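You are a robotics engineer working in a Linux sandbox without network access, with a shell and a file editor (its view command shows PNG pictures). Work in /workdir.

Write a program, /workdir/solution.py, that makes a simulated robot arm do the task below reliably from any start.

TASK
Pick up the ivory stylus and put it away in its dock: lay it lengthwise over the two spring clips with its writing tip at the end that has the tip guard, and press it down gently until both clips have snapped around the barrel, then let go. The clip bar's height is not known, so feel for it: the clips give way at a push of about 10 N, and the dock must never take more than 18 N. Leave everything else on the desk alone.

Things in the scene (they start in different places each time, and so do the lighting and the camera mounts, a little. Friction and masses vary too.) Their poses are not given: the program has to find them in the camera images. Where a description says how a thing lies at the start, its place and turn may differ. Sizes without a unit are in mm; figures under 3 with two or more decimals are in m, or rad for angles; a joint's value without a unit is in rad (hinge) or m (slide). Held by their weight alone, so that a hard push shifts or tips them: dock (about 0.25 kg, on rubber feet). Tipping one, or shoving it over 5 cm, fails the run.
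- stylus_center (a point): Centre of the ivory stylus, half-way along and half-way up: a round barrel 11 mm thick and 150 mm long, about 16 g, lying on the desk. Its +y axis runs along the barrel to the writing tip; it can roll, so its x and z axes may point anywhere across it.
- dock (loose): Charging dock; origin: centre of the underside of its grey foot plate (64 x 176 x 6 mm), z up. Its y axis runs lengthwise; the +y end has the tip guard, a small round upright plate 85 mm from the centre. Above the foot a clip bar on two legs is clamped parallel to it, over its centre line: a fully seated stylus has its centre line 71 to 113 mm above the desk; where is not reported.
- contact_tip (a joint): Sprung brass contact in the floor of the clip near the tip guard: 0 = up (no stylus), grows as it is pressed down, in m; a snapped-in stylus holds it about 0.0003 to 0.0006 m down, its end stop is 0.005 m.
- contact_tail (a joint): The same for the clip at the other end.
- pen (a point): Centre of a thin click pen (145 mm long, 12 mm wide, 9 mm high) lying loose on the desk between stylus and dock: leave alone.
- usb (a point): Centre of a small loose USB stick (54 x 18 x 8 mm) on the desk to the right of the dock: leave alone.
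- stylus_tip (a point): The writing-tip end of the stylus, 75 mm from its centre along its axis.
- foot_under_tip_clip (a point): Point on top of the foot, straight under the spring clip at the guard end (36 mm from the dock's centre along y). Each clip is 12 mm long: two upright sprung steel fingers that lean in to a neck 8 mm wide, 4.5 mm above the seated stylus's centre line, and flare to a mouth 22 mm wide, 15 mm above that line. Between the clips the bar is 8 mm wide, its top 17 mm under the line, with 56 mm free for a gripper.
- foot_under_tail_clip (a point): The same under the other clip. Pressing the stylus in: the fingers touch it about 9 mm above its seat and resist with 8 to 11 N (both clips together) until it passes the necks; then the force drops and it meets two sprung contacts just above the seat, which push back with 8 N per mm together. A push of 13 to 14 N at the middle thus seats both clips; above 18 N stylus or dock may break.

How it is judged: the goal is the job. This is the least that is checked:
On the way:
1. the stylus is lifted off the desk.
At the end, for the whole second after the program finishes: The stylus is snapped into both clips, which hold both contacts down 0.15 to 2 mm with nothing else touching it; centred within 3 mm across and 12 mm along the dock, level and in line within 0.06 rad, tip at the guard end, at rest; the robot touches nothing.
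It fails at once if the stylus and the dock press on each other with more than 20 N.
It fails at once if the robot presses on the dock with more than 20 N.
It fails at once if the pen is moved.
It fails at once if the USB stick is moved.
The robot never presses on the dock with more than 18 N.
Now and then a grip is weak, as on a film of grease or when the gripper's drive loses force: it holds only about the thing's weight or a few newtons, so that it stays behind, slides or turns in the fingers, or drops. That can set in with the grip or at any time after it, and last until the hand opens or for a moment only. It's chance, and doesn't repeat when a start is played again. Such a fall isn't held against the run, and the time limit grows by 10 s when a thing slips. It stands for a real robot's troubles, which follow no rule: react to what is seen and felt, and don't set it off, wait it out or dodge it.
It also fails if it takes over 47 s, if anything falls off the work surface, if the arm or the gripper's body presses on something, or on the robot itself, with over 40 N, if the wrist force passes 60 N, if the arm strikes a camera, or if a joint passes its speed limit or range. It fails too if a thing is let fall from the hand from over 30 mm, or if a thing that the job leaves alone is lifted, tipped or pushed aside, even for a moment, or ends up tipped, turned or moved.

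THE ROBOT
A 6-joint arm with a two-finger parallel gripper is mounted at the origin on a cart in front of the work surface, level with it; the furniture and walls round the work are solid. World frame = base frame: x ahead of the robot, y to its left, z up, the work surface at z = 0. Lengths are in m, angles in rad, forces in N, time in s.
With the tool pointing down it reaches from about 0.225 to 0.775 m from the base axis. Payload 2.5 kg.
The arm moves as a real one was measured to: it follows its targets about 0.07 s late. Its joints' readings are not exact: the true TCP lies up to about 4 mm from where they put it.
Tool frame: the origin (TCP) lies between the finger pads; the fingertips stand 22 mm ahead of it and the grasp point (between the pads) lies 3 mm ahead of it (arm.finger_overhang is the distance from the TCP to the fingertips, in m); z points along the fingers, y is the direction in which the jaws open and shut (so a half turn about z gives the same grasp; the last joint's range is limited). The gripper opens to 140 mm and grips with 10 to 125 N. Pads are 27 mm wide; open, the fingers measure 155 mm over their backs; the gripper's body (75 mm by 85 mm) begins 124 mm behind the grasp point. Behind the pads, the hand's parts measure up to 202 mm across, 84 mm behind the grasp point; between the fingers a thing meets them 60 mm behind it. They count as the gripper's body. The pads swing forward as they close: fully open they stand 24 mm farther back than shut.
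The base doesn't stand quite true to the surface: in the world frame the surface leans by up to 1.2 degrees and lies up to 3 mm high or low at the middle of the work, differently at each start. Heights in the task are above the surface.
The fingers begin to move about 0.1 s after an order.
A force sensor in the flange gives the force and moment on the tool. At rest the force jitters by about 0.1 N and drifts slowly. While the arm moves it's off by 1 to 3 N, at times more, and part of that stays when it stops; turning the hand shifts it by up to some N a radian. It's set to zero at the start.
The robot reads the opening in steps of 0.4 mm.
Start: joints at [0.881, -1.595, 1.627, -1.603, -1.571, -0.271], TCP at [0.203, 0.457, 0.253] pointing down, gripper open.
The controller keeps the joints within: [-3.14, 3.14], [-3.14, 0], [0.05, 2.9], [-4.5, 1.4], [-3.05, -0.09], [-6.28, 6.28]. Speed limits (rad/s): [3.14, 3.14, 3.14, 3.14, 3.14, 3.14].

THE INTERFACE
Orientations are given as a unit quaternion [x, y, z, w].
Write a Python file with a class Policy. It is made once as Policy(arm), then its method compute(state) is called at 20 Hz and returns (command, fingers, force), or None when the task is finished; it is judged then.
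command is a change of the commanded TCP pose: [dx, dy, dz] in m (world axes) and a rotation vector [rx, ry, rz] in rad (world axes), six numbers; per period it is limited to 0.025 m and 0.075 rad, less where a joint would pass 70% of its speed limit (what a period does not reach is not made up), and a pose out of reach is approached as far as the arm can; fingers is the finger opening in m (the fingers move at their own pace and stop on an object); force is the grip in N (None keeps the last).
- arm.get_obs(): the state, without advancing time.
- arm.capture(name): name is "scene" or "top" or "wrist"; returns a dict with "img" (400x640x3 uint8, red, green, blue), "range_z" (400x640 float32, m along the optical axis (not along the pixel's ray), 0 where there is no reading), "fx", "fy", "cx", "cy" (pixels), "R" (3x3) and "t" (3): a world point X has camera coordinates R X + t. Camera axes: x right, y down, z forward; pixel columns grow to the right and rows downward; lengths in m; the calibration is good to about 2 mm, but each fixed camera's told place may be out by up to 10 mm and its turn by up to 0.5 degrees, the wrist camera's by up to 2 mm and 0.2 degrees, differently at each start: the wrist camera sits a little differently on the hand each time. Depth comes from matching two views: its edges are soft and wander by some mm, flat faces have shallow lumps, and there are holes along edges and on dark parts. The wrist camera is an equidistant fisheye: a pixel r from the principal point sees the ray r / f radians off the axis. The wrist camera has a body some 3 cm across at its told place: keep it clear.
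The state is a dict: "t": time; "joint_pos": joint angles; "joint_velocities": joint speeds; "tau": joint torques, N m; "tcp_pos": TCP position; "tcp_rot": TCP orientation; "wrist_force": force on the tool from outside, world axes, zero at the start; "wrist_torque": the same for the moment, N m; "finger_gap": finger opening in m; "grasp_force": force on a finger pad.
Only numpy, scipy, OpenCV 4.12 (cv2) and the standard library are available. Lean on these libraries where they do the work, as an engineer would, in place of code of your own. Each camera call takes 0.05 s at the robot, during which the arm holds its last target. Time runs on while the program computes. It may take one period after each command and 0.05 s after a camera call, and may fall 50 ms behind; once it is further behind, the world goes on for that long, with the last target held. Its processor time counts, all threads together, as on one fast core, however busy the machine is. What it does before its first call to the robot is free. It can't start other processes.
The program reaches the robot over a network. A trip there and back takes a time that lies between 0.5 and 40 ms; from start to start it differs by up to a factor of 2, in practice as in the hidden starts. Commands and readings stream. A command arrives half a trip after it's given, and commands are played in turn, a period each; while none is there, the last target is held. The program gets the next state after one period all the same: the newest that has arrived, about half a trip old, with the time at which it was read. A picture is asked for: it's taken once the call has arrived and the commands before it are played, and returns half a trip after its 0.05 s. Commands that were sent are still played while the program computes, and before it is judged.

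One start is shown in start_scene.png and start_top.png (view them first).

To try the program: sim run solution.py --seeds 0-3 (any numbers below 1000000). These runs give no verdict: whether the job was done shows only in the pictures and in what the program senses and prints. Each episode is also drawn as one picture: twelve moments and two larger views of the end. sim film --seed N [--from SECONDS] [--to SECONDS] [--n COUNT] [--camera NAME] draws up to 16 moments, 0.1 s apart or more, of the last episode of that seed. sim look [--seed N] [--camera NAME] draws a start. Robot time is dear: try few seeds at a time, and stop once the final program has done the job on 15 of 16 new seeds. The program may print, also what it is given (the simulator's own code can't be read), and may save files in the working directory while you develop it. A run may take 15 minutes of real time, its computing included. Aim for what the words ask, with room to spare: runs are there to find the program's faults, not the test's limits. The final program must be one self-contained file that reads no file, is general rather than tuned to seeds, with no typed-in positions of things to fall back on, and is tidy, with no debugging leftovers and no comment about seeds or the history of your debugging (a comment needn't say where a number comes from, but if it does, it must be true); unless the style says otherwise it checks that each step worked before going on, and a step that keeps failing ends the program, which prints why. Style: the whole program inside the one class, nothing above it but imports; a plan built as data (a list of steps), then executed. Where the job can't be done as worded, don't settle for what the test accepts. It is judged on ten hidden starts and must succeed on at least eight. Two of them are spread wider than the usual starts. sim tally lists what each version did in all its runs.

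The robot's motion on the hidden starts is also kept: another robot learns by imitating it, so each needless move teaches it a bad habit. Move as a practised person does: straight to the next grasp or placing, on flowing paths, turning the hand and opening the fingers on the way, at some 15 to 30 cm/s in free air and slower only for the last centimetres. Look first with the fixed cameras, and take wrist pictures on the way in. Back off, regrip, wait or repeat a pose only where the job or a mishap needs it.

```bash
cd /workdir; ls -la; sim --help; python3 -V; nproc
```

View /workdir/start_scene.png

View /workdir/start_top.png

```text
total 640
drwxr-xr-x  3 agent agent   4096 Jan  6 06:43 .
drwxr-xr-x 23 root  root    4096 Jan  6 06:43 ..
drwxr-xr-x  2 agent agent   4096 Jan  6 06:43 pics
-rw-r--r--  1 agent agent 373646 Jan  1  1970 start_scene.png
-rw-r--r--  1 agent agent 264246 Jan  1  1970 start_top.png
usage: sim [-h] {run,look,film,tally} ...

positional arguments:
  {run,look,film,tally}

options:
  -h, --help            show this help message and exit
Python 3.13.15
4
```

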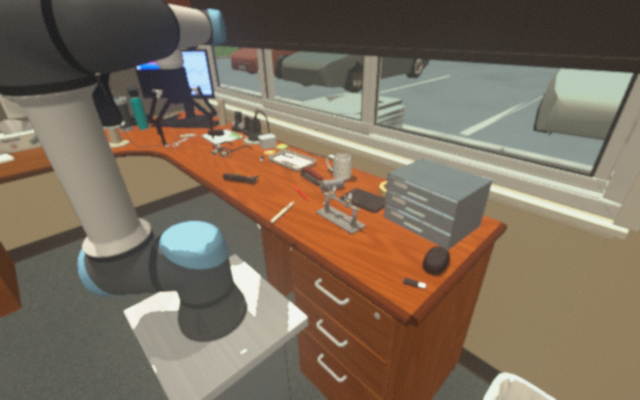

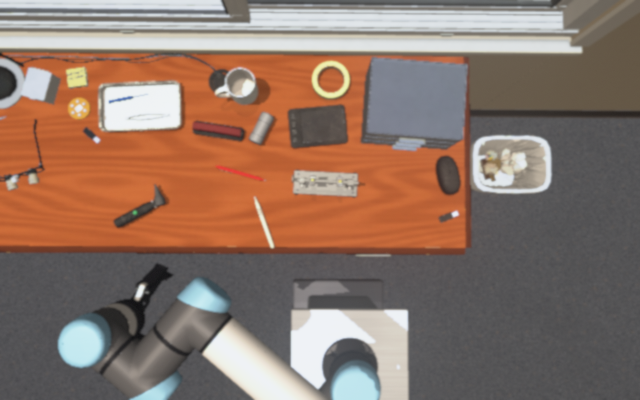

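```bash
cd /workdir; for c in run look film tally; do sim $c --help; done; ls pics; python3 -c "import numpy,scipy,cv2;print(numpy.__version__,scipy.__version__,cv2.__version__)"; python3 -c "import matplotlib"; sim tally
```

```text
usage: sim run [-h] [--seeds SEEDS] [--film] program

positional arguments:
  program

options:
  -h, --help     show this help message and exit
  --seeds SEEDS
  --film
usage: sim look [-h] [--seed SEED] [--camera CAMERA]

options:
  -h, --help       show this help message and exit
  --seed SEED
  --camera CAMERA
usage: sim film [-h] [--seed SEED] [--from START] [--to STOP] [--n N]
                [--camera CAMERA]

options:
  -h, --help       show this help message and exit
  --seed SEED
  --from START
  --to STOP
  --n N
  --camera CAMERA
usage: sim tally [-h] [program]

positional arguments:
  program

options:
  -h, --help  show this help message and exit
2.3.5 1.16.1 4.12.0
no runs yet
Traceback (most recent call last):
  File "<string>", line 1, in <module>
    import matplotlib
ModuleNotFoundError: No module named 'matplotlib'
```

```bash
cd /workdir; mkdir -p data; cat > probe0.py <<'E'
import numpy as np, pickle, os, glob
class Policy:
    def __init__(s, arm):
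        s.arm=arm
        print([a for a in dir(arm) if not a.startswith('_')], arm.finger_overhang)
    def compute(s, st):
        d={n:s.arm.capture(n) for n in ('top','scene','wrist')}
        d['st']=st
        k=len(glob.glob('/workdir/data/p0_*'))
        import time
        fn='/workdir/data/p0_%d.pkl'%(time.time_ns()//1000%10**10)
        pickle.dump(d,open(fn,'wb')); print(fn)
        print(st)
        for n in ('top','scene','wrist'):
            c=d[n]; print(n,c['fx'],c['fy'],c['cx'],c['cy'],np.round(-c['R'].T@c['t'],3),np.round(c['R'],3).tolist(), list(c))
        return None
E
time sim run probe0.py --seeds 0-7; ls data pics
```

```text
seed 0: ran (1.52 s)
  peaks (forces smoothed over 0.04 s; joint_speed as a share of its limit): {'wrist_N': 0.02, 'joint_speed': 0.0}
  printed:
    ['MotionError', 'capture', 'finger_overhang', 'get_obs'] 0.022
    /workdir/data/p0_7814094786.pkl
    {'t': 0.0, 'joint_pos': array([ 0.880692, -1.5945  ,  1.627212, -1.6035  , -1.5708  , -0.27132 ]), 'joint_velocities': array([ 5.32221571e-04, -1.79533433e-04, -6.54286364e-04, -3.19391503e-04,
           -3.19822418e-04, -2.12267394e-05]), 'tau': array([-3.73176864e-02, -2.28549511e+01, -2.37035036e+01, -2.63839075e+00,
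           -1.85380434e-02,  1.62569980e-03]), 'tcp_pos': array([0.20333078, 0.4567944 , 0.25319296]), 'tcp_rot': array([ 8.38644780e-01,  5.44678743e-01, -3.42066724e-06,  3.00100364e-06]), 'wrist_force': array([0., 0., 0.]), 'wrist_torque': array([-8.62157214e-05, -1.21308274e-03,  7.33806368e-04]), 'grasp_force': 0.0, 'finger_gap': 0.14004}
    top 517.270482570759 517.270482570759 317.90108695937084 199.34851335850968 [0.379 0.106 1.407] [[-0.0, -1.0, -0.01], [-0.998, 0.001, -0.067], [0.067, 0.01, -0.998]] ['img', 'range_z', 'fx', 'fy', 'cx', 'cy', 'R', 't']
    scene 317.8217002846084 317.8217002846084 318.8023051385694 197.86883597969896 [-0.163 -0.572  0.548] [[0.722, -0.69, -0.04], [-0.339, -0.303, -0.891], [0.603, 0.657, -0.453]] ['img', 'range_z', 'fx', 'fy', 'cx', 'cy', 'R', 't']
    wrist 309.70691628693146 309.70691628693146 317.10385848870015 197.01449169796285 [0.234 0.526 0.455] [[0.914, -0.406, 0.0], [-0.395, -0.889, 0.23], [-0.093, -0.211, -0.973]] ['img', 'range_z', 'fx', 'fy', 'cx', 'cy', 'R', 't']
seed 1: ran (1.54 s)
  peaks (forces smoothed over 0.04 s; joint_speed as a share of its limit): {'wrist_N': 0.03, 'joint_speed': 0.0}
  printed:
    ['MotionError', 'capture', 'finger_overhang', 'get_obs'] 0.022
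    /workdir/data/p0_7814065260.pkl
    {'t': 0.0, 'joint_pos': array([ 0.880704, -1.5945  ,  1.6272  , -1.603512, -1.5708  , -0.271296]), 'joint_velocities': array([-2.55115598e-04,  1.15837951e-04, -1.13789834e-03,  2.57892647e-05,
            7.48589265e-04,  6.52848583e-04]), 'tau': array([-4.67855046e-01, -2.20050317e+01, -2.37490598e+01, -2.67520861e+00,
           -2.30518764e-02,  3.86213255e-03]), 'tcp_pos': array([0.20333032, 0.45680291, 0.25320006]), 'tcp_rot': array([ 8.38648048e-01,  5.44673711e-01,  8.02661635e-06, -5.99064664e-07]), 'wrist_force': array([0., 0., 0.]), 'wrist_torque': array([0.01406032, 0.00937301, 0.00529808]), 'grasp_force': 0.0, 'finger_gap': 0.14004}
    top 517.270482570759 517.270482570759 317.90108695937084 199.34851335850968 [0.397 0.114 1.397] [[-0.019, -1.0, 0.005], [-0.999, 0.019, -0.027], [0.027, -0.005, -1.0]] ['img', 'range_z', 'fx', 'fy', 'cx', 'cy', 'R', 't']
    scene 317.8217002846084 317.8217002846084 318.8023051385694 197.86883597969896 [-0.136 -0.545  0.562] [[0.726, -0.687, -0.015], [-0.332, -0.331, -0.883], [0.602, 0.647, -0.468]] ['img', 'range_z', 'fx', 'fy', 'cx', 'cy', 'R', 't']
    wrist 309.70691628693146 309.70691628693146 317.10385848870015 197.01449169796285 [0.234 0.526 0.455] [[0.914, -0.406, 0.0], [-0.395, -0.889, 0.23], [-0.093, -0.211, -0.973]] ['img', 'range_z', 'fx', 'fy', 'cx', 'cy', 'R', 't']
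seed 2: ran (1.51 s)
  peaks (forces smoothed over 0.04 s; joint_speed as a share of its limit): {'wrist_N': 0.02, 'joint_speed': 0.0}
  printed:
    ['MotionError', 'capture', 'finger_overhang', 'get_obs'] 0.022
    /workdir/data/p0_7813938906.pkl
    {'t': 0.0, 'joint_pos': array([ 0.880716, -1.594488,  1.627212, -1.6035  , -1.570812, -0.271284]), 'joint_velocities': array([-5.40994993e-05, -9.27251439e-05,  1.25037696e-03, -4.22529002e-04,
            8.98483207e-04, -1.14105309e-03]), 'tau': array([ 6.89628856e-02, -2.30593222e+01, -2.36914533e+01, -2.63004579e+00,
           -1.55011447e-02, -2.96716775e-03]), 'tcp_pos': array([0.20332349, 0.45679765, 0.25318718]), 'tcp_rot': array([ 8.38648048e-01,  5.44673711e-01, -7.34403677e-06,  1.05248331e-05]), 'wrist_force': array([0., 0., 0.]), 'wrist_torque': array([-0.00021584,  0.00204266,  0.00154035]), 'grasp_force': 0.0, 'finger_gap': 0.14004}
    top 517.270482570759 517.270482570759 317.90108695937084 199.34851335850968 [0.358 0.084 1.428] [[-0.03, -0.999, -0.02], [-0.997, 0.031, -0.07], [0.071, 0.018, -0.997]] ['img', 'range_z', 'fx', 'fy', 'cx', 'cy', 'R', 't']
    scene 317.8217002846084 317.8217002846084 318.8023051385694 197.86883597969896 [-0.171 -0.57   0.546] [[0.729, -0.684, -0.006], [-0.315, -0.328, -0.891], [0.607, 0.652, -0.454]] ['img', 'range_z', 'fx', 'fy', 'cx', 'cy', 'R', 't']
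    wrist 309.70691628693146 309.70691628693146 317.10385848870015 197.01449169796285 [0.234 0.526 0.455] [[0.914, -0.406, 0.0], [-0.395, -0.889, 0.23], [-0.093, -0.211, -0.973]] ['img', 'range_z', 'fx', 'fy', 'cx', 'cy', 'R', 't']
seed 3: ran (1.53 s)
  peaks (forces smoothed over 0.04 s; joint_speed as a share of its limit): {'wrist_N': 0.02, 'joint_speed': 0.0}
  printed:
    ['MotionError', 'capture', 'finger_overhang', 'get_obs'] 0.022
    /workdir/data/p0_7814119842.pkl
    {'t': 0.0, 'joint_pos': array([ 0.880704, -1.5945  ,  1.6272  , -1.6035  , -1.570776, -0.271296]), 'joint_velocities': array([-3.94088679e-04,  5.27132137e-04, -1.53233184e-05,  4.61628396e-04,
           -2.13806717e-04, -6.35227081e-04]), 'tau': array([ 5.32628789e-01, -2.32421032e+01, -2.36790963e+01, -2.61708773e+00,
            2.01963675e-02, -6.10271600e-04]), 'tcp_pos': array([0.2033219 , 0.45680485, 0.25319886]), 'tcp_rot': array([ 8.38648048e-01,  5.44673711e-01, -1.29712832e-06, -1.02462293e-05]), 'wrist_force': array([0., 0., 0.]), 'wrist_torque': array([-0.01106891,  0.0017337 ,  0.00843811]), 'grasp_force': 0.0, 'finger_gap': 0.14004}
    top 517.270482570759 517.270482570759 317.90108695937084 199.34851335850968 [0.35  0.095 1.419] [[-0.012, -1.0, -0.007], [-0.997, 0.013, -0.071], [0.071, 0.006, -0.997]] ['img', 'range_z', 'fx', 'fy', 'cx', 'cy', 'R', 't']
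    scene 317.8217002846084 317.8217002846084 318.8023051385694 197.86883597969896 [-0.169 -0.553  0.544] [[0.749, -0.661, 0.036], [-0.269, -0.355, -0.895], [0.605, 0.661, -0.444]] ['img', 'range_z', 'fx', 'fy', 'cx', 'cy', 'R', 't']
    wrist 309.70691628693146 309.70691628693146 317.10385848870015 197.01449169796285 [0.234 0.526 0.455] [[0.914, -0.406, 0.0], [-0.395, -0.889, 0.23], [-0.093, -0.211, -0.973]] ['img', 'range_z', 'fx', 'fy', 'cx', 'cy', 'R', 't']
seed 4: ran (1.52 s)
  peaks (forces smoothed over 0.04 s; joint_speed as a share of its limit): {'wrist_N': 0.03, 'joint_speed': 0.0}
  printed:
    ['MotionError', 'capture', 'finger_overhang', 'get_obs'] 0.022
    /workdir/data/p0_7819470010.pkl
    {'t': 0.0, 'joint_pos': array([ 0.880704, -1.594488,  1.627212, -1.603488, -1.5708  , -0.271296]), 'joint_velocities': array([ 6.34642165e-06,  1.68494285e-04, -4.84974468e-04, -1.10523405e-05,
           -3.87640241e-04,  3.37082316e-04]), 'tau': array([-3.29185660e-01, -2.20653746e+01, -2.37505278e+01, -2.67216200e+00,
           -2.05487563e-02, -2.30970960e-03]), 'tcp_pos': array([0.20332353, 0.45679469, 0.25318598]), 'tcp_rot': array([ 8.38648048e-01,  5.44673711e-01, -1.48678428e-05,  6.60119510e-06]), 'wrist_force': array([0., 0., 0.]), 'wrist_torque': array([ 0.00196354, -0.00367247,  0.01718536]), 'grasp_force': 0.0, 'finger_gap': 0.14004}
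    top 517.270482570759 517.270482570759 317.90108695937084 199.34851335850968 [0.393 0.115 1.395] [[-0.035, -0.999, 0.01], [-0.998, 0.035, -0.058], [0.058, -0.012, -0.998]] ['img', 'range_z', 'fx', 'fy', 'cx', 'cy', 'R', 't']
    scene 317.8217002846084 317.8217002846084 318.8023051385694 197.86883597969896 [-0.145 -0.538  0.589] [[0.726, -0.688, -0.004], [-0.345, -0.359, -0.867], [0.595, 0.63, -0.498]] ['img', 'range_z', 'fx', 'fy', 'cx', 'cy', 'R', 't']
    wrist 309.70691628693146 309.70691628693146 317.10385848870015 197.01449169796285 [0.234 0.526 0.455] [[0.914, -0.406, 0.0], [-0.395, -0.889, 0.23], [-0.093, -0.211, -0.973]] ['img', 'range_z', 'fx', 'fy', 'cx', 'cy', 'R', 't']
seed 5: ran (1.52 s)
  peaks (forces smoothed over 0.04 s; joint_speed as a share of its limit): {'wrist_N': 0.02, 'joint_speed': 0.0}
  printed:
    ['MotionError', 'capture', 'finger_overhang', 'get_obs'] 0.022
    /workdir/data/p0_7819574285.pkl
    {'t': 0.0, 'joint_pos': array([ 0.880704, -1.5945  ,  1.6272  , -1.603512, -1.570788, -0.27132 ]), 'joint_velocities': array([ 0.00070589,  0.00083021, -0.00018901, -0.0008297 ,  0.0004199 ,
            0.00022649]), 'tau': array([-4.68892156e-02, -2.30728812e+01, -2.36949840e+01, -2.62585666e+00,
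           -3.02960456e-02,  1.90146460e-03]), 'tcp_pos': array([0.20332734, 0.45680537, 0.25320006]), 'tcp_rot': array([ 8.38641512e-01,  5.44683775e-01,  6.22662728e-06, -6.32260473e-06]), 'wrist_force': array([0., 0., 0.]), 'wrist_torque': array([-0.01653903, -0.00581696, -0.00141101]), 'grasp_force': 0.0, 'finger_gap': 0.14004}
    top 517.270482570759 517.270482570759 317.90108695937084 199.34851335850968 [0.353 0.085 1.421] [[-0.023, -1.0, -0.015], [-0.997, 0.024, -0.076], [0.076, 0.013, -0.997]] ['img', 'range_z', 'fx', 'fy', 'cx', 'cy', 'R', 't']
    scene 317.8217002846084 317.8217002846084 318.8023051385694 197.86883597969896 [-0.154 -0.545  0.541] [[0.716, -0.698, -0.025], [-0.317, -0.293, -0.902], [0.622, 0.653, -0.431]] ['img', 'range_z', 'fx', 'fy', 'cx', 'cy', 'R', 't']
    wrist 309.70691628693146 309.70691628693146 317.10385848870015 197.01449169796285 [0.234 0.526 0.455] [[0.914, -0.406, 0.0], [-0.395, -0.889, 0.23], [-0.093, -0.211, -0.973]] ['img', 'range_z', 'fx', 'fy', 'cx', 'cy', 'R', 't']
seed 6: ran (1.5 s)
  peaks (forces smoothed over 0.04 s; joint_speed as a share of its limit): {'wrist_N': 0.03, 'joint_speed': 0.0}
  printed:
    ['MotionError', 'capture', 'finger_overhang', 'get_obs'] 0.022
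    /workdir/data/p0_7819899801.pkl
    {'t': 0.0, 'joint_pos': array([ 0.880692, -1.594512,  1.6272  , -1.6035  , -1.570812, -0.271284]), 'joint_velocities': array([-0.00025365,  0.00085542,  0.00117931, -0.00166844,  0.00086213,
            0.00029897]), 'tau': array([-4.10032330e-01, -2.22293178e+01, -2.37390483e+01, -2.66061771e+00,
           -2.48125937e-02,  1.96583645e-03]), 'tcp_pos': array([0.20333563, 0.4567942 , 0.25320464]), 'tcp_rot': array([8.38654584e-01, 5.44663647e-01, 9.82668129e-06, 5.12455012e-06]), 'wrist_force': array([0., 0., 0.]), 'wrist_torque': array([ 0.00204566, -0.01106818,  0.00763192]), 'grasp_force': 0.0, 'finger_gap': 0.14004}
    top 517.270482570759 517.270482570759 317.90108695937084 199.34851335850968 [0.378 0.087 1.43 ] [[0.025, -1.0, -0.005], [-0.998, -0.025, -0.05], [0.05, 0.006, -0.999]] ['img', 'range_z', 'fx', 'fy', 'cx', 'cy', 'R', 't']
    scene 317.8217002846084 317.8217002846084 318.8023051385694 197.86883597969896 [-0.136 -0.536  0.587] [[0.723, -0.691, -0.03], [-0.346, -0.324, -0.881], [0.598, 0.647, -0.473]] ['img', 'range_z', 'fx', 'fy', 'cx', 'cy', 'R', 't']
    wrist 309.70691628693146 309.70691628693146 317.10385848870015 197.01449169796285 [0.234 0.526 0.455] [[0.914, -0.406, 0.0], [-0.395, -0.889, 0.23], [-0.093, -0.211, -0.973]] ['img', 'range_z', 'fx', 'fy', 'cx', 'cy', 'R', 't']
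seed 7: ran (1.52 s)
  peaks (forces smoothed over 0.04 s; joint_speed as a share of its limit): {'wrist_N': 0.02, 'joint_speed': 0.0}
  printed:
    ['MotionError', 'capture', 'finger_overhang', 'get_obs'] 0.022
    /workdir/data/p0_7819932764.pkl
    {'t': 0.0, 'joint_pos': array([ 0.880692, -1.594488,  1.6272  , -1.603524, -1.5708  , -0.271308]), 'joint_velocities': array([-4.95715417e-04,  6.06497242e-05,  5.67743794e-06,  1.31386646e-04,
            1.30959119e-03, -7.36833962e-04]), 'tau': array([ 2.24997528e-01, -2.32959508e+01, -2.36794868e+01, -2.60957248e+00,
           -1.30944598e-02, -5.83923705e-03]), 'tcp_pos': array([0.20333895, 0.45680429, 0.25319548]), 'tcp_rot': array([ 8.38648048e-01,  5.44673711e-01,  8.02662354e-06, -5.98968345e-07]), 'wrist_force': array([0., 0., 0.]), 'wrist_torque': array([ 0.01304302, -0.00454625, -0.01204267]), 'grasp_force': 0.0, 'finger_gap': 0.14004}
    top 517.270482570759 517.270482570759 317.90108695937084 199.34851335850968 [0.361 0.097 1.395] [[-0.014, -1.0, 0.01], [-0.998, 0.014, -0.063], [0.063, -0.011, -0.998]] ['img', 'range_z', 'fx', 'fy', 'cx', 'cy', 'R', 't']
    scene 317.8217002846084 317.8217002846084 318.8023051385694 197.86883597969896 [-0.183 -0.564  0.532] [[0.704, -0.71, -0.021], [-0.311, -0.281, -0.908], [0.638, 0.646, -0.418]] ['img', 'range_z', 'fx', 'fy', 'cx', 'cy', 'R', 't']
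    wrist 309.70691628693146 309.70691628693146 317.10385848870015 197.01449169796285 [0.234 0.526 0.455] [[0.914, -0.406, 0.0], [-0.395, -0.889, 0.23], [-0.093, -0.211, -0.973]] ['img', 'range_z', 'fx', 'fy', 'cx', 'cy', 'R', 't']
8 run
data:
p0_7813938906.pkl
p0_7814065260.pkl
p0_7814094786.pkl
p0_7814119842.pkl
p0_7819470010.pkl
p0_7819574285.pkl
p0_7819899801.pkl
p0_7819932764.pkl

pics:

real	0m12.799s
user	0m0.011s
sys	0m0.019s
```

```bash
cd /workdir; i=0; for n in 7814094786 7814065260 7813938906 7814119842 7819470010 7819574285 7819899801 7819932764; do mv data/p0_$n.pkl data/s$i.pkl; i=$((i+1)); done
cat > v.py <<'E'
import pickle,numpy as np,cv2
D=[pickle.load(open(f'data/s{i}.pkl','rb')) for i in range(8)]
def cloud(c):
    v,u=np.mgrid[:400,:640]; z=c['range_z']
    P=np.stack([(u-c['cx'])/c['fx']*z,(v-c['cy'])/c['fy']*z,z],-1)
    return (P-c['t'])@c['R']
if __name__=='__main__':
  cv2.imwrite('pics/a.png',np.vstack([np.hstack([cv2.resize(D[2*r+k]['top']['img'][40:280,100:520,::-1],None,fx=2,fy=2,interpolation=cv2.INTER_CUBIC) for k in range(2)]) for r in range(4)]))
  rows=[]
  for i in range(4):
    c=D[i]['top']; P=cloud(c); h=np.clip((P[...,2]+.02)/.15*255,0,255).astype(np.uint8); h=cv2.applyColorMap(h,cv2.COLORMAP_TURBO); h[c['range_z']==0]=0
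    c2=D[i]['scene']; P=cloud(c2); h2=np.clip((P[...,2]+.02)/.15*255,0,255).astype(np.uint8); h2=cv2.applyColorMap(h2,cv2.COLORMAP_TURBO); h2[c2['range_z']==0]=0
    rows.append(np.hstack([cv2.resize(x,None,fx=3,fy=3,interpolation=cv2.INTER_NEAREST) for x in (h[130:260,220:420],h2[140:270,230:430],c2['img'][140:270,230:430,::-1])]))
  cv2.imwrite('pics/b.png',np.vstack(rows))
  cv2.imwrite('pics/c.png',D[0]['wrist']['img'][...,::-1])
E
python3 v.py
```

View /workdir/pics/a.png

View /workdir/pics/b.png

View /workdir/pics/c.png

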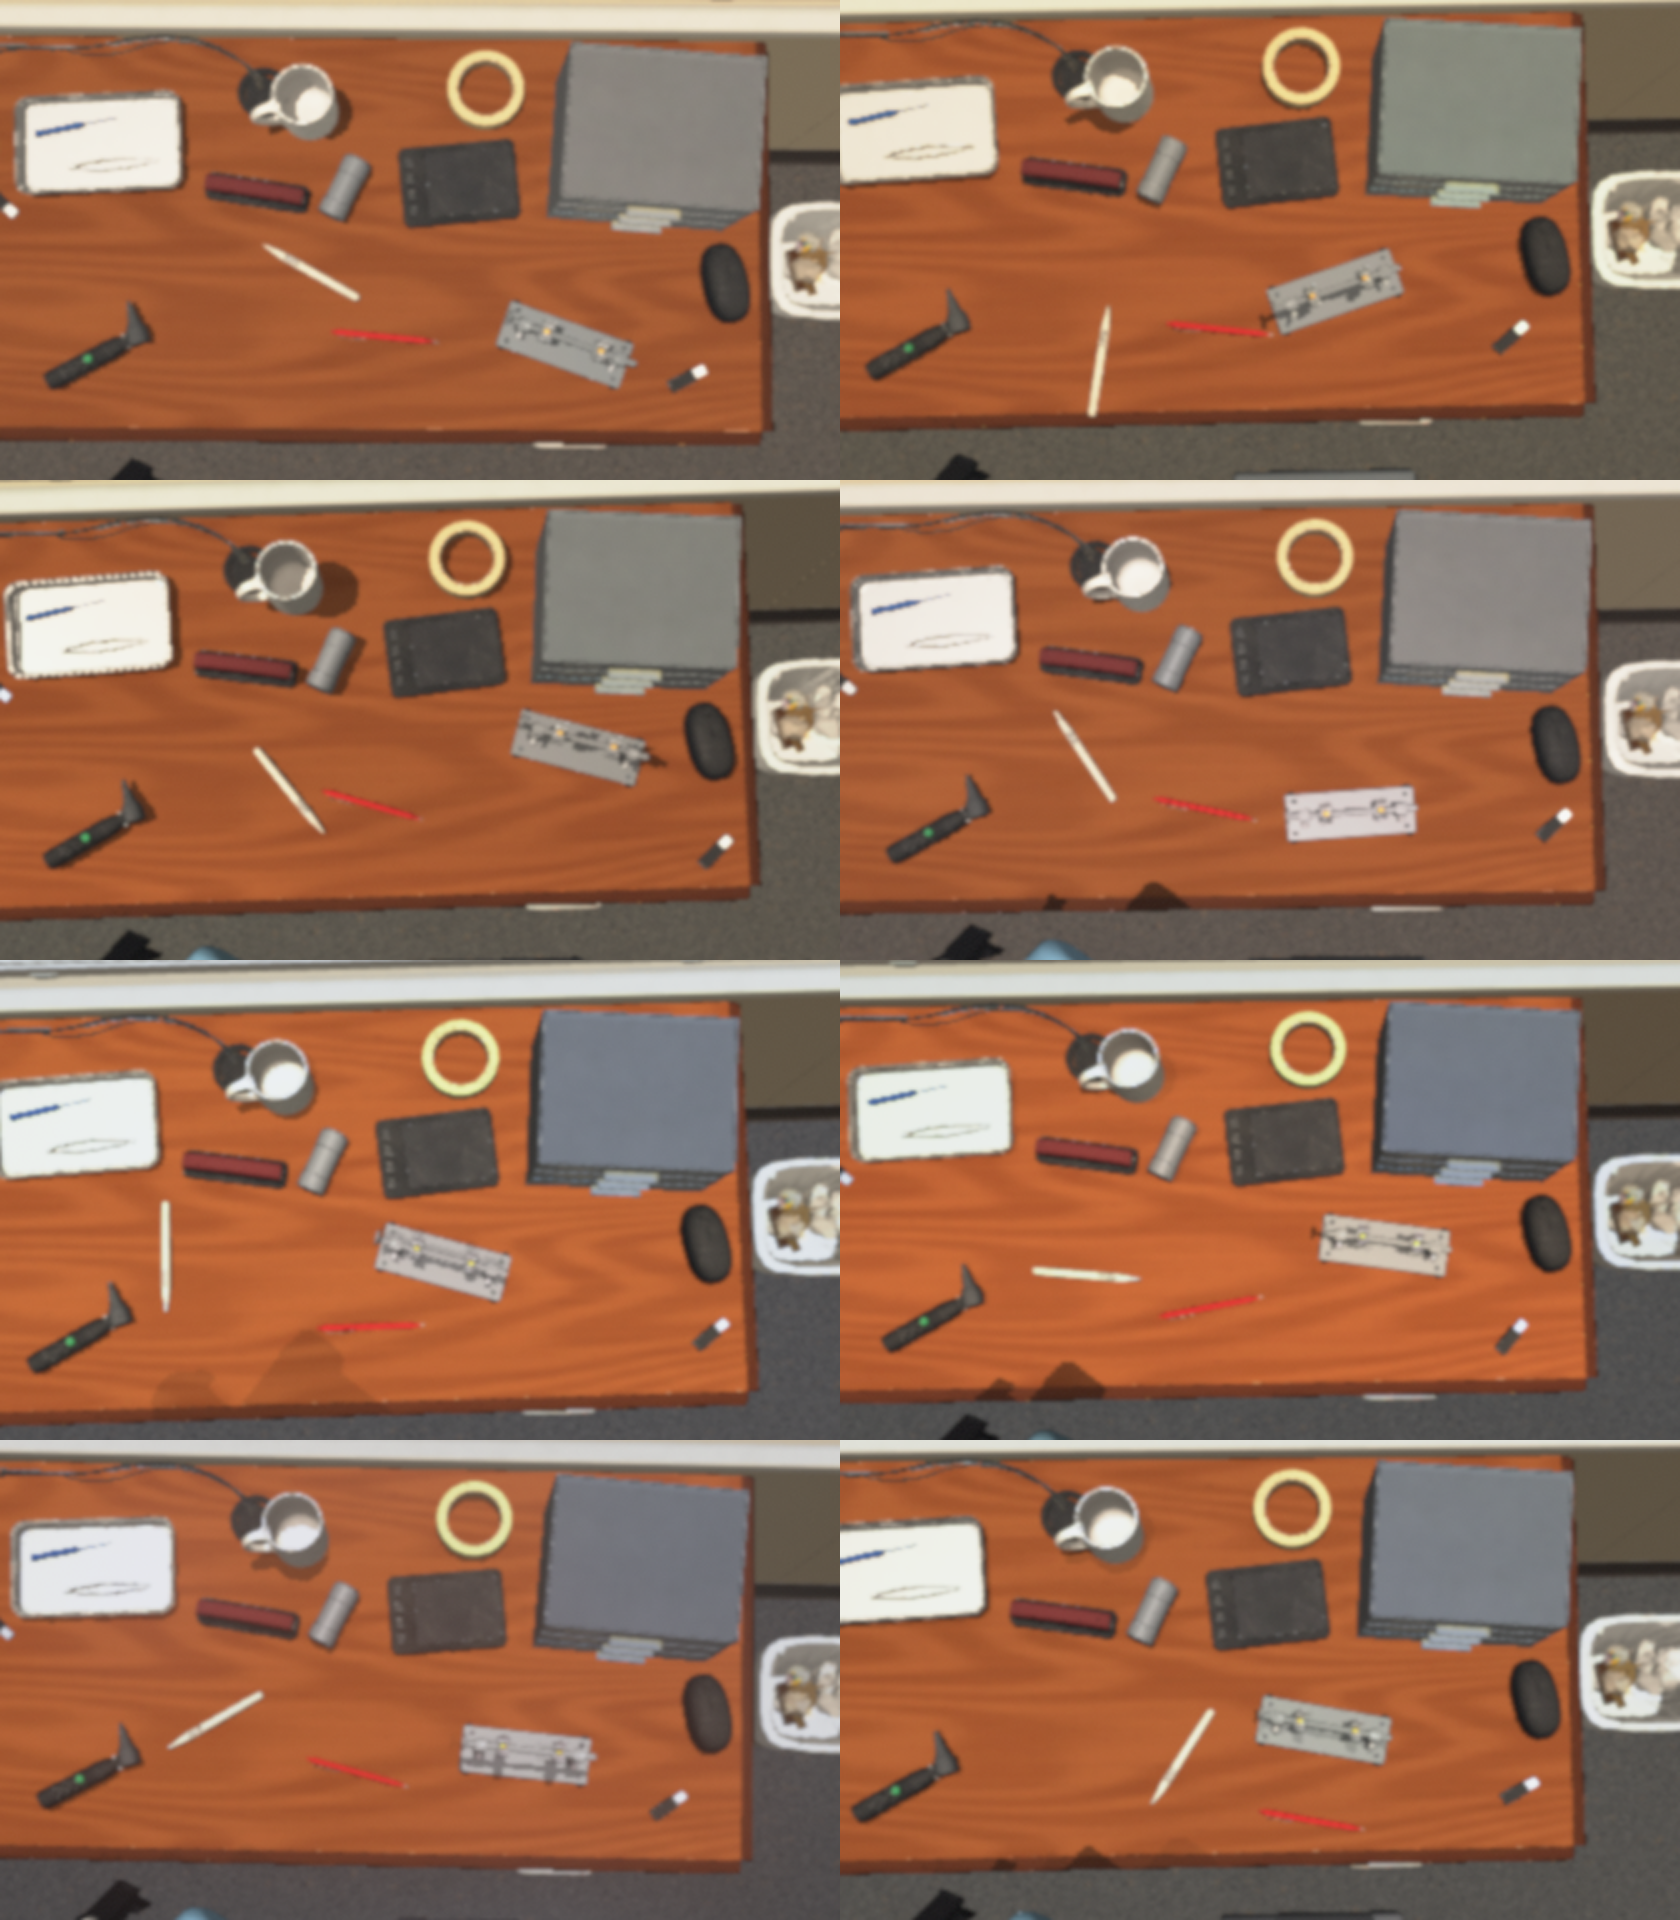

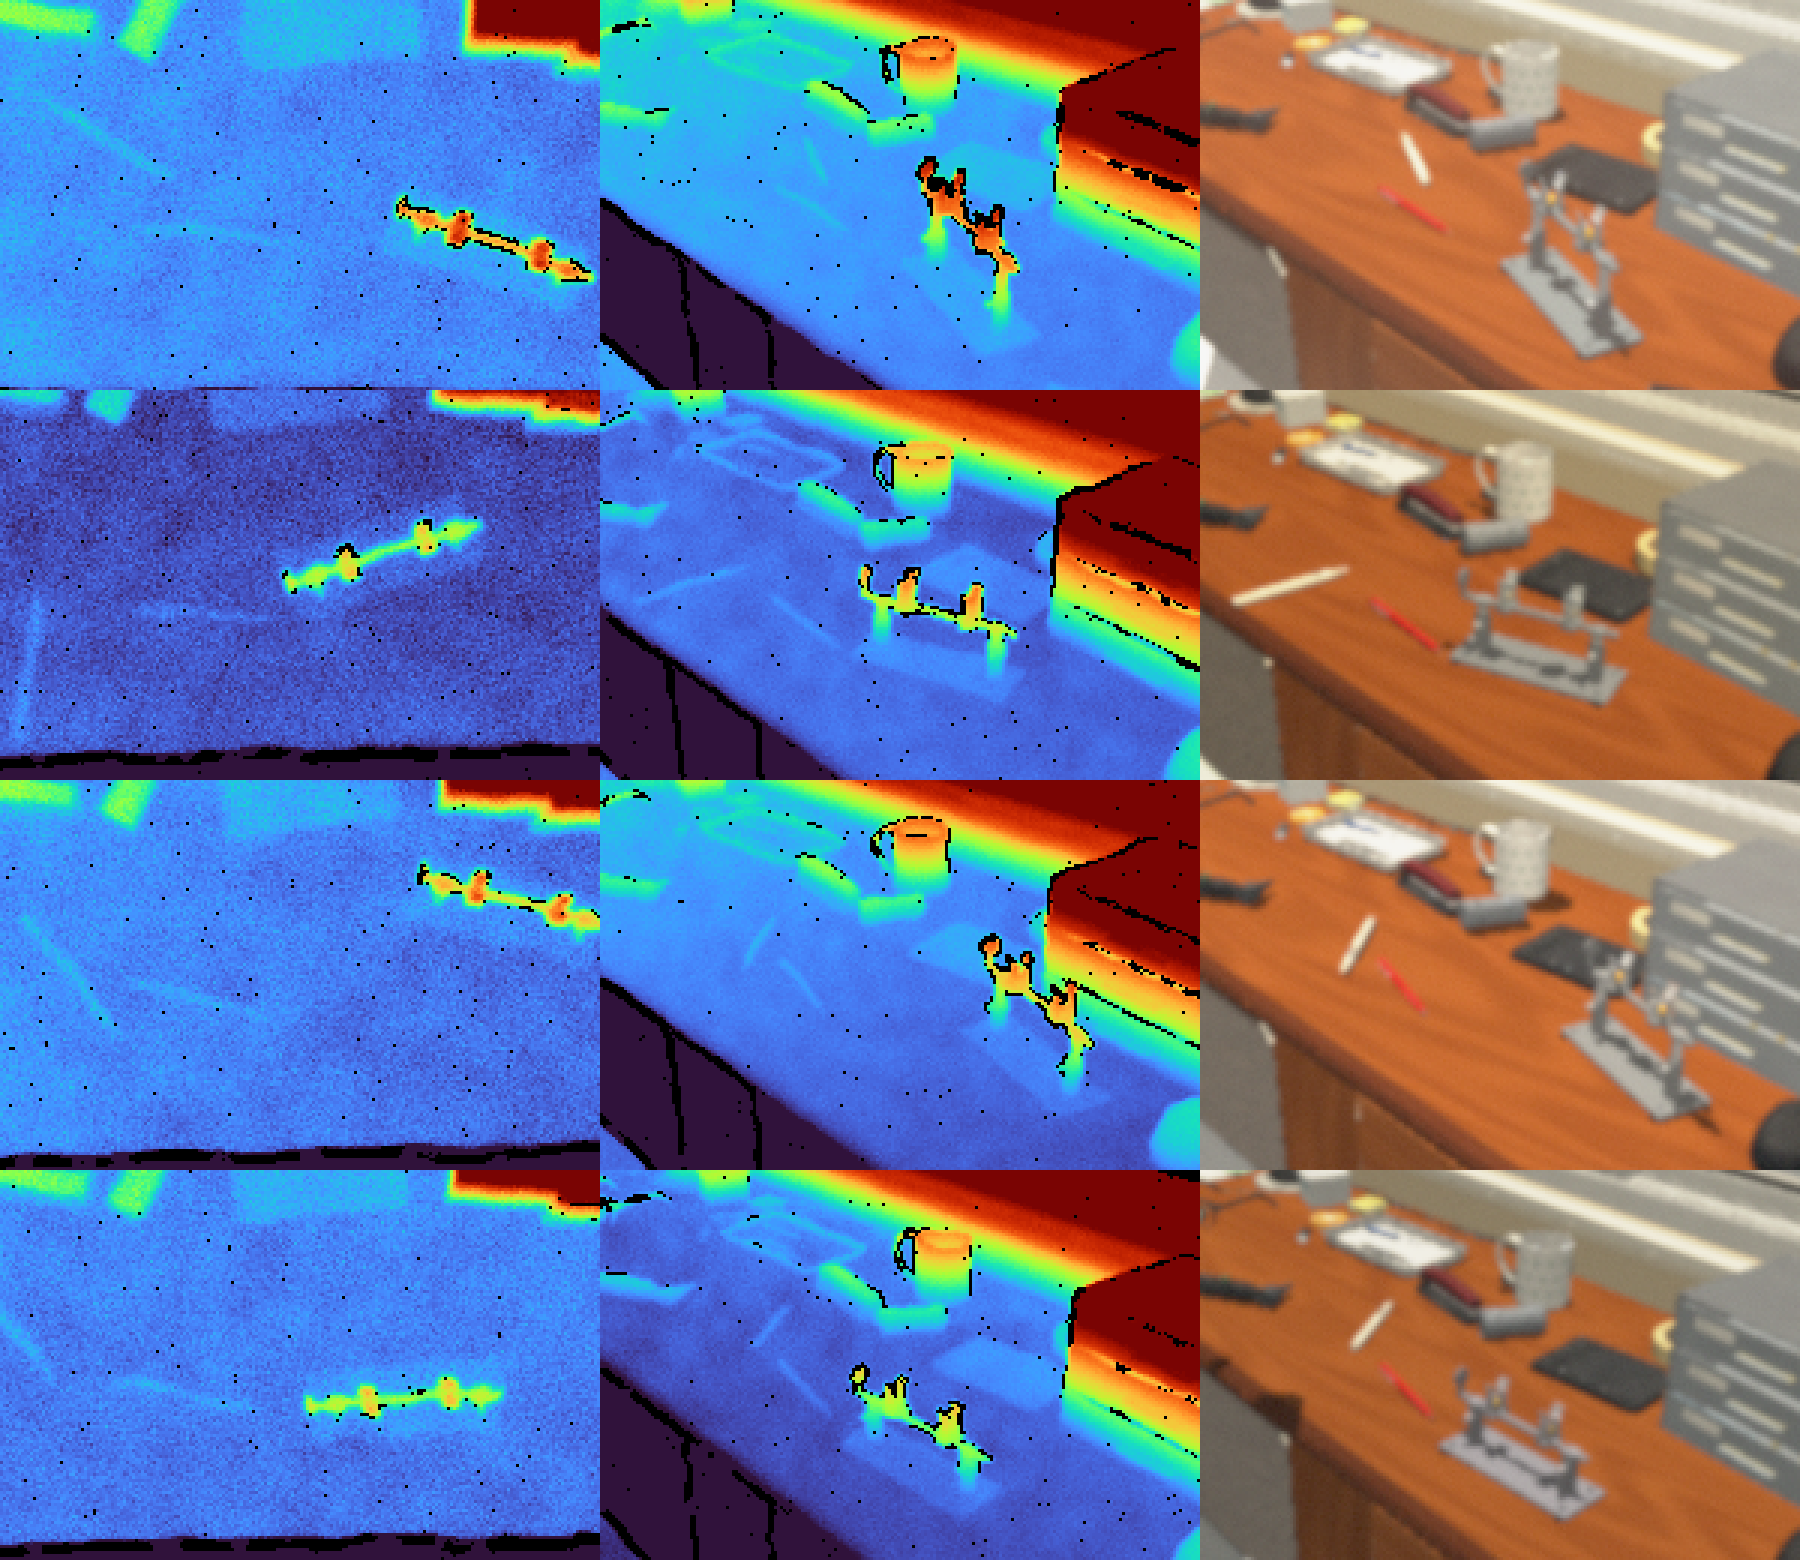

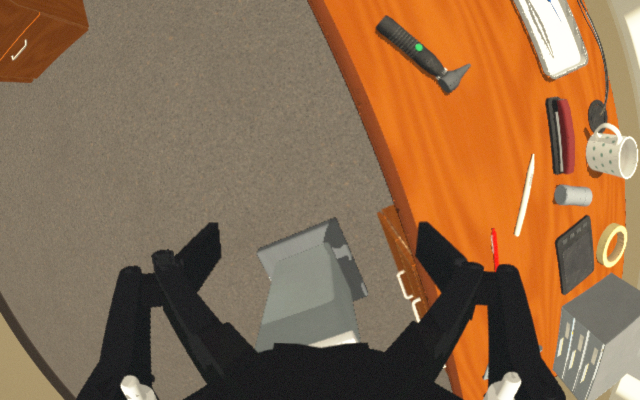

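```bash
cd /workdir; cat > c0.py <<'E'
import numpy as np,cv2,time
from scipy import ndimage
def cloud(c):
    v,u=np.mgrid[:400,:640]; z=c['range_z']
    P=np.stack([(u-c['cx'])/c['fx']*z,(v-c['cy'])/c['fy']*z,z],-1)
    return (P-c['t'])@c['R']
def plane(P):
    k=np.array([0,0,np.median(P[:,2])]); A=np.c_[P[:,:2],np.ones(len(P))]
    for tol in (.015,.008,.005,.004):
        m=abs(A@k-P[:,2])<tol; k=np.linalg.lstsq(A[m],P[m,2],rcond=None)[0]
    return k
def coarse(c,verbose=False):
    P=cloud(c); ok=c['range_z']>0; r=np.hypot(P[...,0],P[...,1])
    k=plane(P[ok&(abs(P[...,2])<.03)&(r>.25)&(r<.8)&(P[...,0]>.2)][::5])
    H=P[...,2]-P[...,:2]@k[:2]-k[2]
    lab,n=ndimage.label(cv2.morphologyEx((ok&(H>.04)&(H<.3)&(r<.85)).astype(np.uint8),cv2.MORPH_CLOSE,np.ones((3,3))),np.ones((3,3)))
    for i in range(1,n+1):
        Q=P[(lab==i)&ok&(H>.04)]
        if len(Q)<50: continue
        m=Q.mean(0); a=np.linalg.svd(Q[:,:2]-m[:2],full_matrices=False)[2]; L=(Q[:,:2]-m[:2])@a.T
        e=np.ptp(L,axis=0)
        if verbose: print('  tall',m.round(3),e.round(3),Q[:,2].max().round(3))
        if .14<e[0]<.2 and e[1]<.05: dock=(m,a[0],np.percentile(Q[:,2],97))
    b=c['img'][...,2].astype(np.float32)
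    th=cv2.morphologyEx(b,cv2.MORPH_TOPHAT,np.ones((9,9)))
    lab,n=ndimage.label((th>60)&(abs(H)<.02)|((th>60)&~ok),np.ones((3,3)))
    for i in range(1,n+1):
        Q=P[(lab==i)&ok]
        if len(Q)<50: continue
        m=Q.mean(0); a=np.linalg.svd(Q[:,:2]-m[:2],full_matrices=False)[2]; L=(Q[:,:2]-m[:2])@a.T
        e=np.ptp(L,axis=0)
        if verbose: print('  white',m.round(3),e.round(3),c['img'][lab==i].mean(0).round())
        if .13<e[0]<.165 and e[1]<.018: sty=(m,a[0])
    return k,dock,sty
if __name__=='__main__':
  from v import D
  for d in D: print(coarse(d['top'],True))
E
python3 c0.py
```

```text
  tall [ 0.841 -0.012  0.107] [0.283 0.017] 0.121
  tall [ 0.687 -0.151  0.158] [0.282 0.243] 0.178
  tall [0.758 0.306 0.072] [0.118 0.076] 0.096
  tall [0.647 0.38  0.052] [0.095 0.018] 0.057
  tall [ 0.44  -0.051  0.082] [0.184 0.033] 0.117
  tall [0.04  0.013 0.167] [0.161 0.113] 0.24
  white [0.826 0.946 0.026] [0.099 0.03 ] [205. 191. 168.]
  white [0.798 0.011 0.016] [0.084 0.029] [228. 203. 142.]
  white [0.762 0.073 0.021] [0.091 0.049] [225. 199. 140.]
  white [0.733 0.933 0.025] [0.049 0.024] [209. 197. 174.]
  white [0.708 0.747 0.021] [0.031 0.023] [242. 227. 194.]
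  white [0.536 0.287 0.014] [0.144 0.014] [215. 192. 163.]
  white [-0.015 -0.147  0.003] [0.079 0.016] [238. 233. 225.]
(array([-0.00073519,  0.01127833,  0.00560743]), (array([ 0.44021916, -0.05117562,  0.08158243]), array([0.33125393, 0.94354165]), np.float64(0.11148081209039917)), (array([0.53629599, 0.28709679, 0.01415775]), array([-0.49175424, -0.87073404])))
  tall [ 0.701 -0.118  0.136] [0.523 0.306] 0.163
  tall [0.746 0.32  0.053] [0.113 0.085] 0.078
  tall [0.631 0.386 0.034] [0.107 0.018] 0.04
  tall [0.471 0.031 0.053] [0.177 0.028] 0.082
  tall [0.018 0.023 0.172] [0.17  0.166] 0.259
  white [0.783 0.094 0.003] [0.105 0.063] [232. 204. 137.]
  white [ 0.766  0.029 -0.   ] [0.08  0.031] [231. 203. 136.]
  white [0.802 0.943 0.001] [0.055 0.022] [200. 189. 159.]
  white [0.721 0.941 0.003] [0.031 0.019] [197. 187. 157.]
  white [0.695 0.764 0.   ] [0.032 0.017] [239. 227. 188.]
  white [0.379 0.347 0.003] [0.145 0.014] [219. 192. 156.]
(array([-0.01507451,  0.00452412, -0.00063259]), (array([0.47066458, 0.03113661, 0.05307282]), array([ 0.28716869, -0.95788002]), np.float64(0.07706536703560807)), (array([0.37871556, 0.34674055, 0.00292558]), array([-0.98681448,  0.16185541])))
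  tall [ 0.699 -0.14   0.154] [0.483 0.281] 0.177
  tall [0.793 0.286 0.071] [0.041 0.017] 0.09
  tall [0.744 0.312 0.073] [0.106 0.067] 0.1
  tall [0.646 0.366 0.053] [0.076 0.017] 0.059
  tall [ 0.525 -0.091  0.07 ] [0.175 0.034] 0.104
  tall [0.033 0.011 0.181] [0.154 0.109] 0.288
  white [0.795 0.092 0.019] [0.092 0.05 ] [226. 199. 137.]
  white [0.823 0.945 0.029] [0.087 0.032] [193. 192. 178.]
  white [0.763 0.037 0.021] [0.085 0.042] [224. 198. 138.]
  white [0.728 0.948 0.029] [0.076 0.03 ] [197. 197. 193.]
  white [0.707 0.751 0.022] [0.04  0.033] [236. 222. 193.]
  white [0.48  0.314 0.013] [0.147 0.014] [212. 190. 160.]
  white [ 0.059 -0.139 -0.002] [0.033 0.022] [229. 224. 214.]
  white [-0.063 -0.132 -0.003] [0.036 0.018] [230. 225. 215.]
(array([ 0.00728486,  0.01684708, -0.00136347]), (array([ 0.52525374, -0.0912756 ,  0.07000095]), array([0.27599959, 0.96115775]), np.float64(0.09867944402188396)), (array([0.47980775, 0.31393653, 0.01299367]), array([-0.79284333, -0.60942551])))
  tall [0.837 0.002 0.112] [0.364 0.024] 0.128
  tall [ 0.681 -0.156  0.163] [0.283 0.248] 0.184
  tall [0.749 0.297 0.073] [0.113 0.084] 0.099
  tall [0.637 0.358 0.05 ] [0.079 0.018] 0.056
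  tall [0.429 0.007 0.058] [0.17  0.028] 0.084
  tall [0.031 0.001 0.178] [0.152 0.105] 0.284
  white [0.794 0.081 0.024] [0.093 0.038] [229. 202. 144.]
  white [0.772 0.016 0.024] [0.1   0.048] [228. 203. 145.]
  white [0.813 0.937 0.02 ] [0.089 0.029] [200. 185. 167.]
  white [0.715 0.939 0.018] [0.078 0.031] [207. 192. 173.]
  white [0.511 0.365 0.01 ] [0.146 0.014] [214. 190. 164.]
  white [ 0.423 -0.29   0.005] [0.023 0.017] [219. 202. 191.]
(array([ 0.01923123, -0.00059347, -0.00504174]), (array([0.42892271, 0.00743655, 0.05826015]), array([ 0.05659119, -0.99839743]), np.float64(0.07816145680347032)), (array([0.51114031, 0.36526821, 0.01046616]), array([-0.83612167, -0.54854403])))
  tall [ 0.834 -0.007  0.088] [0.402 0.027] 0.105
  tall [ 0.678 -0.148  0.144] [0.281 0.242] 0.163
  tall [0.748 0.309 0.05 ] [0.114 0.088] 0.075
  tall [0.637 0.379 0.03 ] [0.09  0.021] 0.035
  tall [0.501 0.096 0.059] [0.182 0.031] 0.095
  tall [0.032 0.016 0.15 ] [0.139 0.102] 0.223
  white [0.768 0.074 0.001] [0.101 0.072] [221. 212. 151.]
  white [ 0.809  0.935 -0.008] [0.057 0.025] [174. 176. 176.]
  white [ 0.722  0.939 -0.008] [0.047 0.029] [176. 179. 179.]
  white [ 0.694  0.753 -0.009] [0.033 0.029] [222. 208. 191.]
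  white [ 0.521  0.465 -0.004] [0.15  0.016] [213. 197. 172.]
(array([-0.01158634, -0.00254625, -0.00398979]), (array([0.50050796, 0.09573133, 0.05921825]), array([-0.33047761, -0.94381383]), np.float64(0.0889483075784859)), (array([ 0.52104912,  0.46510477, -0.00408561]), array([-0.99995994,  0.00895067])))
  tall [ 0.699 -0.133  0.14 ] [0.507 0.304] 0.166
  tall [0.75  0.303 0.063] [0.112 0.084] 0.088
  tall [0.64  0.368 0.044] [0.107 0.016] 0.053
  tall [ 0.507 -0.044  0.049] [0.167 0.029] 0.074
  tall [0.029 0.011 0.167] [0.154 0.133] 0.284
  white [0.784 0.047 0.008] [0.108 0.101] [221. 215. 149.]
  white [0.818 0.942 0.019] [0.092 0.03 ] [172. 175. 170.]
  white [0.724 0.934 0.019] [0.055 0.025] [172. 175. 174.]
  white [0.7   0.748 0.013] [0.043 0.032] [218. 203. 183.]
  white [0.474 0.37  0.006] [0.147 0.014] [215. 198. 169.]
(array([ 0.00081294,  0.01691703, -0.00629983]), (array([ 0.50684531, -0.04357775,  0.04856831]), array([0.14069418, 0.9900531 ]), np.float64(0.0696437776652406)), (array([0.47412296, 0.36987951, 0.00561474]), array([0.1009748 , 0.99488898])))
  tall [ 0.701 -0.137  0.155] [0.516 0.296] 0.18
  tall [0.75  0.303 0.068] [0.113 0.085] 0.092
  tall [ 0.46  -0.026  0.09 ] [0.178 0.037] 0.126
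  tall [0.025 0.005 0.183] [0.165 0.125] 0.243
  white [0.812 0.946 0.012] [0.101 0.028] [168. 166. 165.]
  white [0.784 0.053 0.02 ] [0.104 0.103] [215. 208. 151.]
  white [0.713 0.945 0.012] [0.077 0.033] [170. 169. 168.]
  white [0.696 0.744 0.011] [0.032 0.021] [217. 201. 185.]
  white [0.497 0.4   0.014] [0.148 0.015] [203. 185. 165.]
(array([-0.00780308, -0.00184958,  0.01121234]), (array([ 0.46040543, -0.02604076,  0.09022297]), array([-0.10201631, -0.99478273]), np.float64(0.12170551843644485)), (array([0.49671564, 0.39971811, 0.01377507]), array([-0.52341745,  0.85207639])))
  tall [ 0.701 -0.134  0.152] [0.515 0.284] 0.178
  tall [0.751 0.306 0.073] [0.109 0.085] 0.099
  tall [0.641 0.373 0.051] [0.109 0.015] 0.056
  tall [0.487 0.017 0.06 ] [0.17  0.031] 0.092
  tall [0.03  0.009 0.168] [0.154 0.104] 0.263
  white [0.797 0.087 0.021] [0.091 0.043] [223. 202. 144.]
  white [0.696 0.75  0.024] [0.034 0.029] [227. 213. 190.]
  white [0.456 0.207 0.009] [0.148 0.014] [215. 196. 170.]
(array([ 0.01830609,  0.01650256, -0.00960099]), (array([0.48680081, 0.01653317, 0.06013289]), array([0.17772983, 0.98407932]), np.float64(0.08526238454919599)), (array([0.45565376, 0.20681739, 0.00912436]), array([-0.83641177,  0.54810158])))
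```

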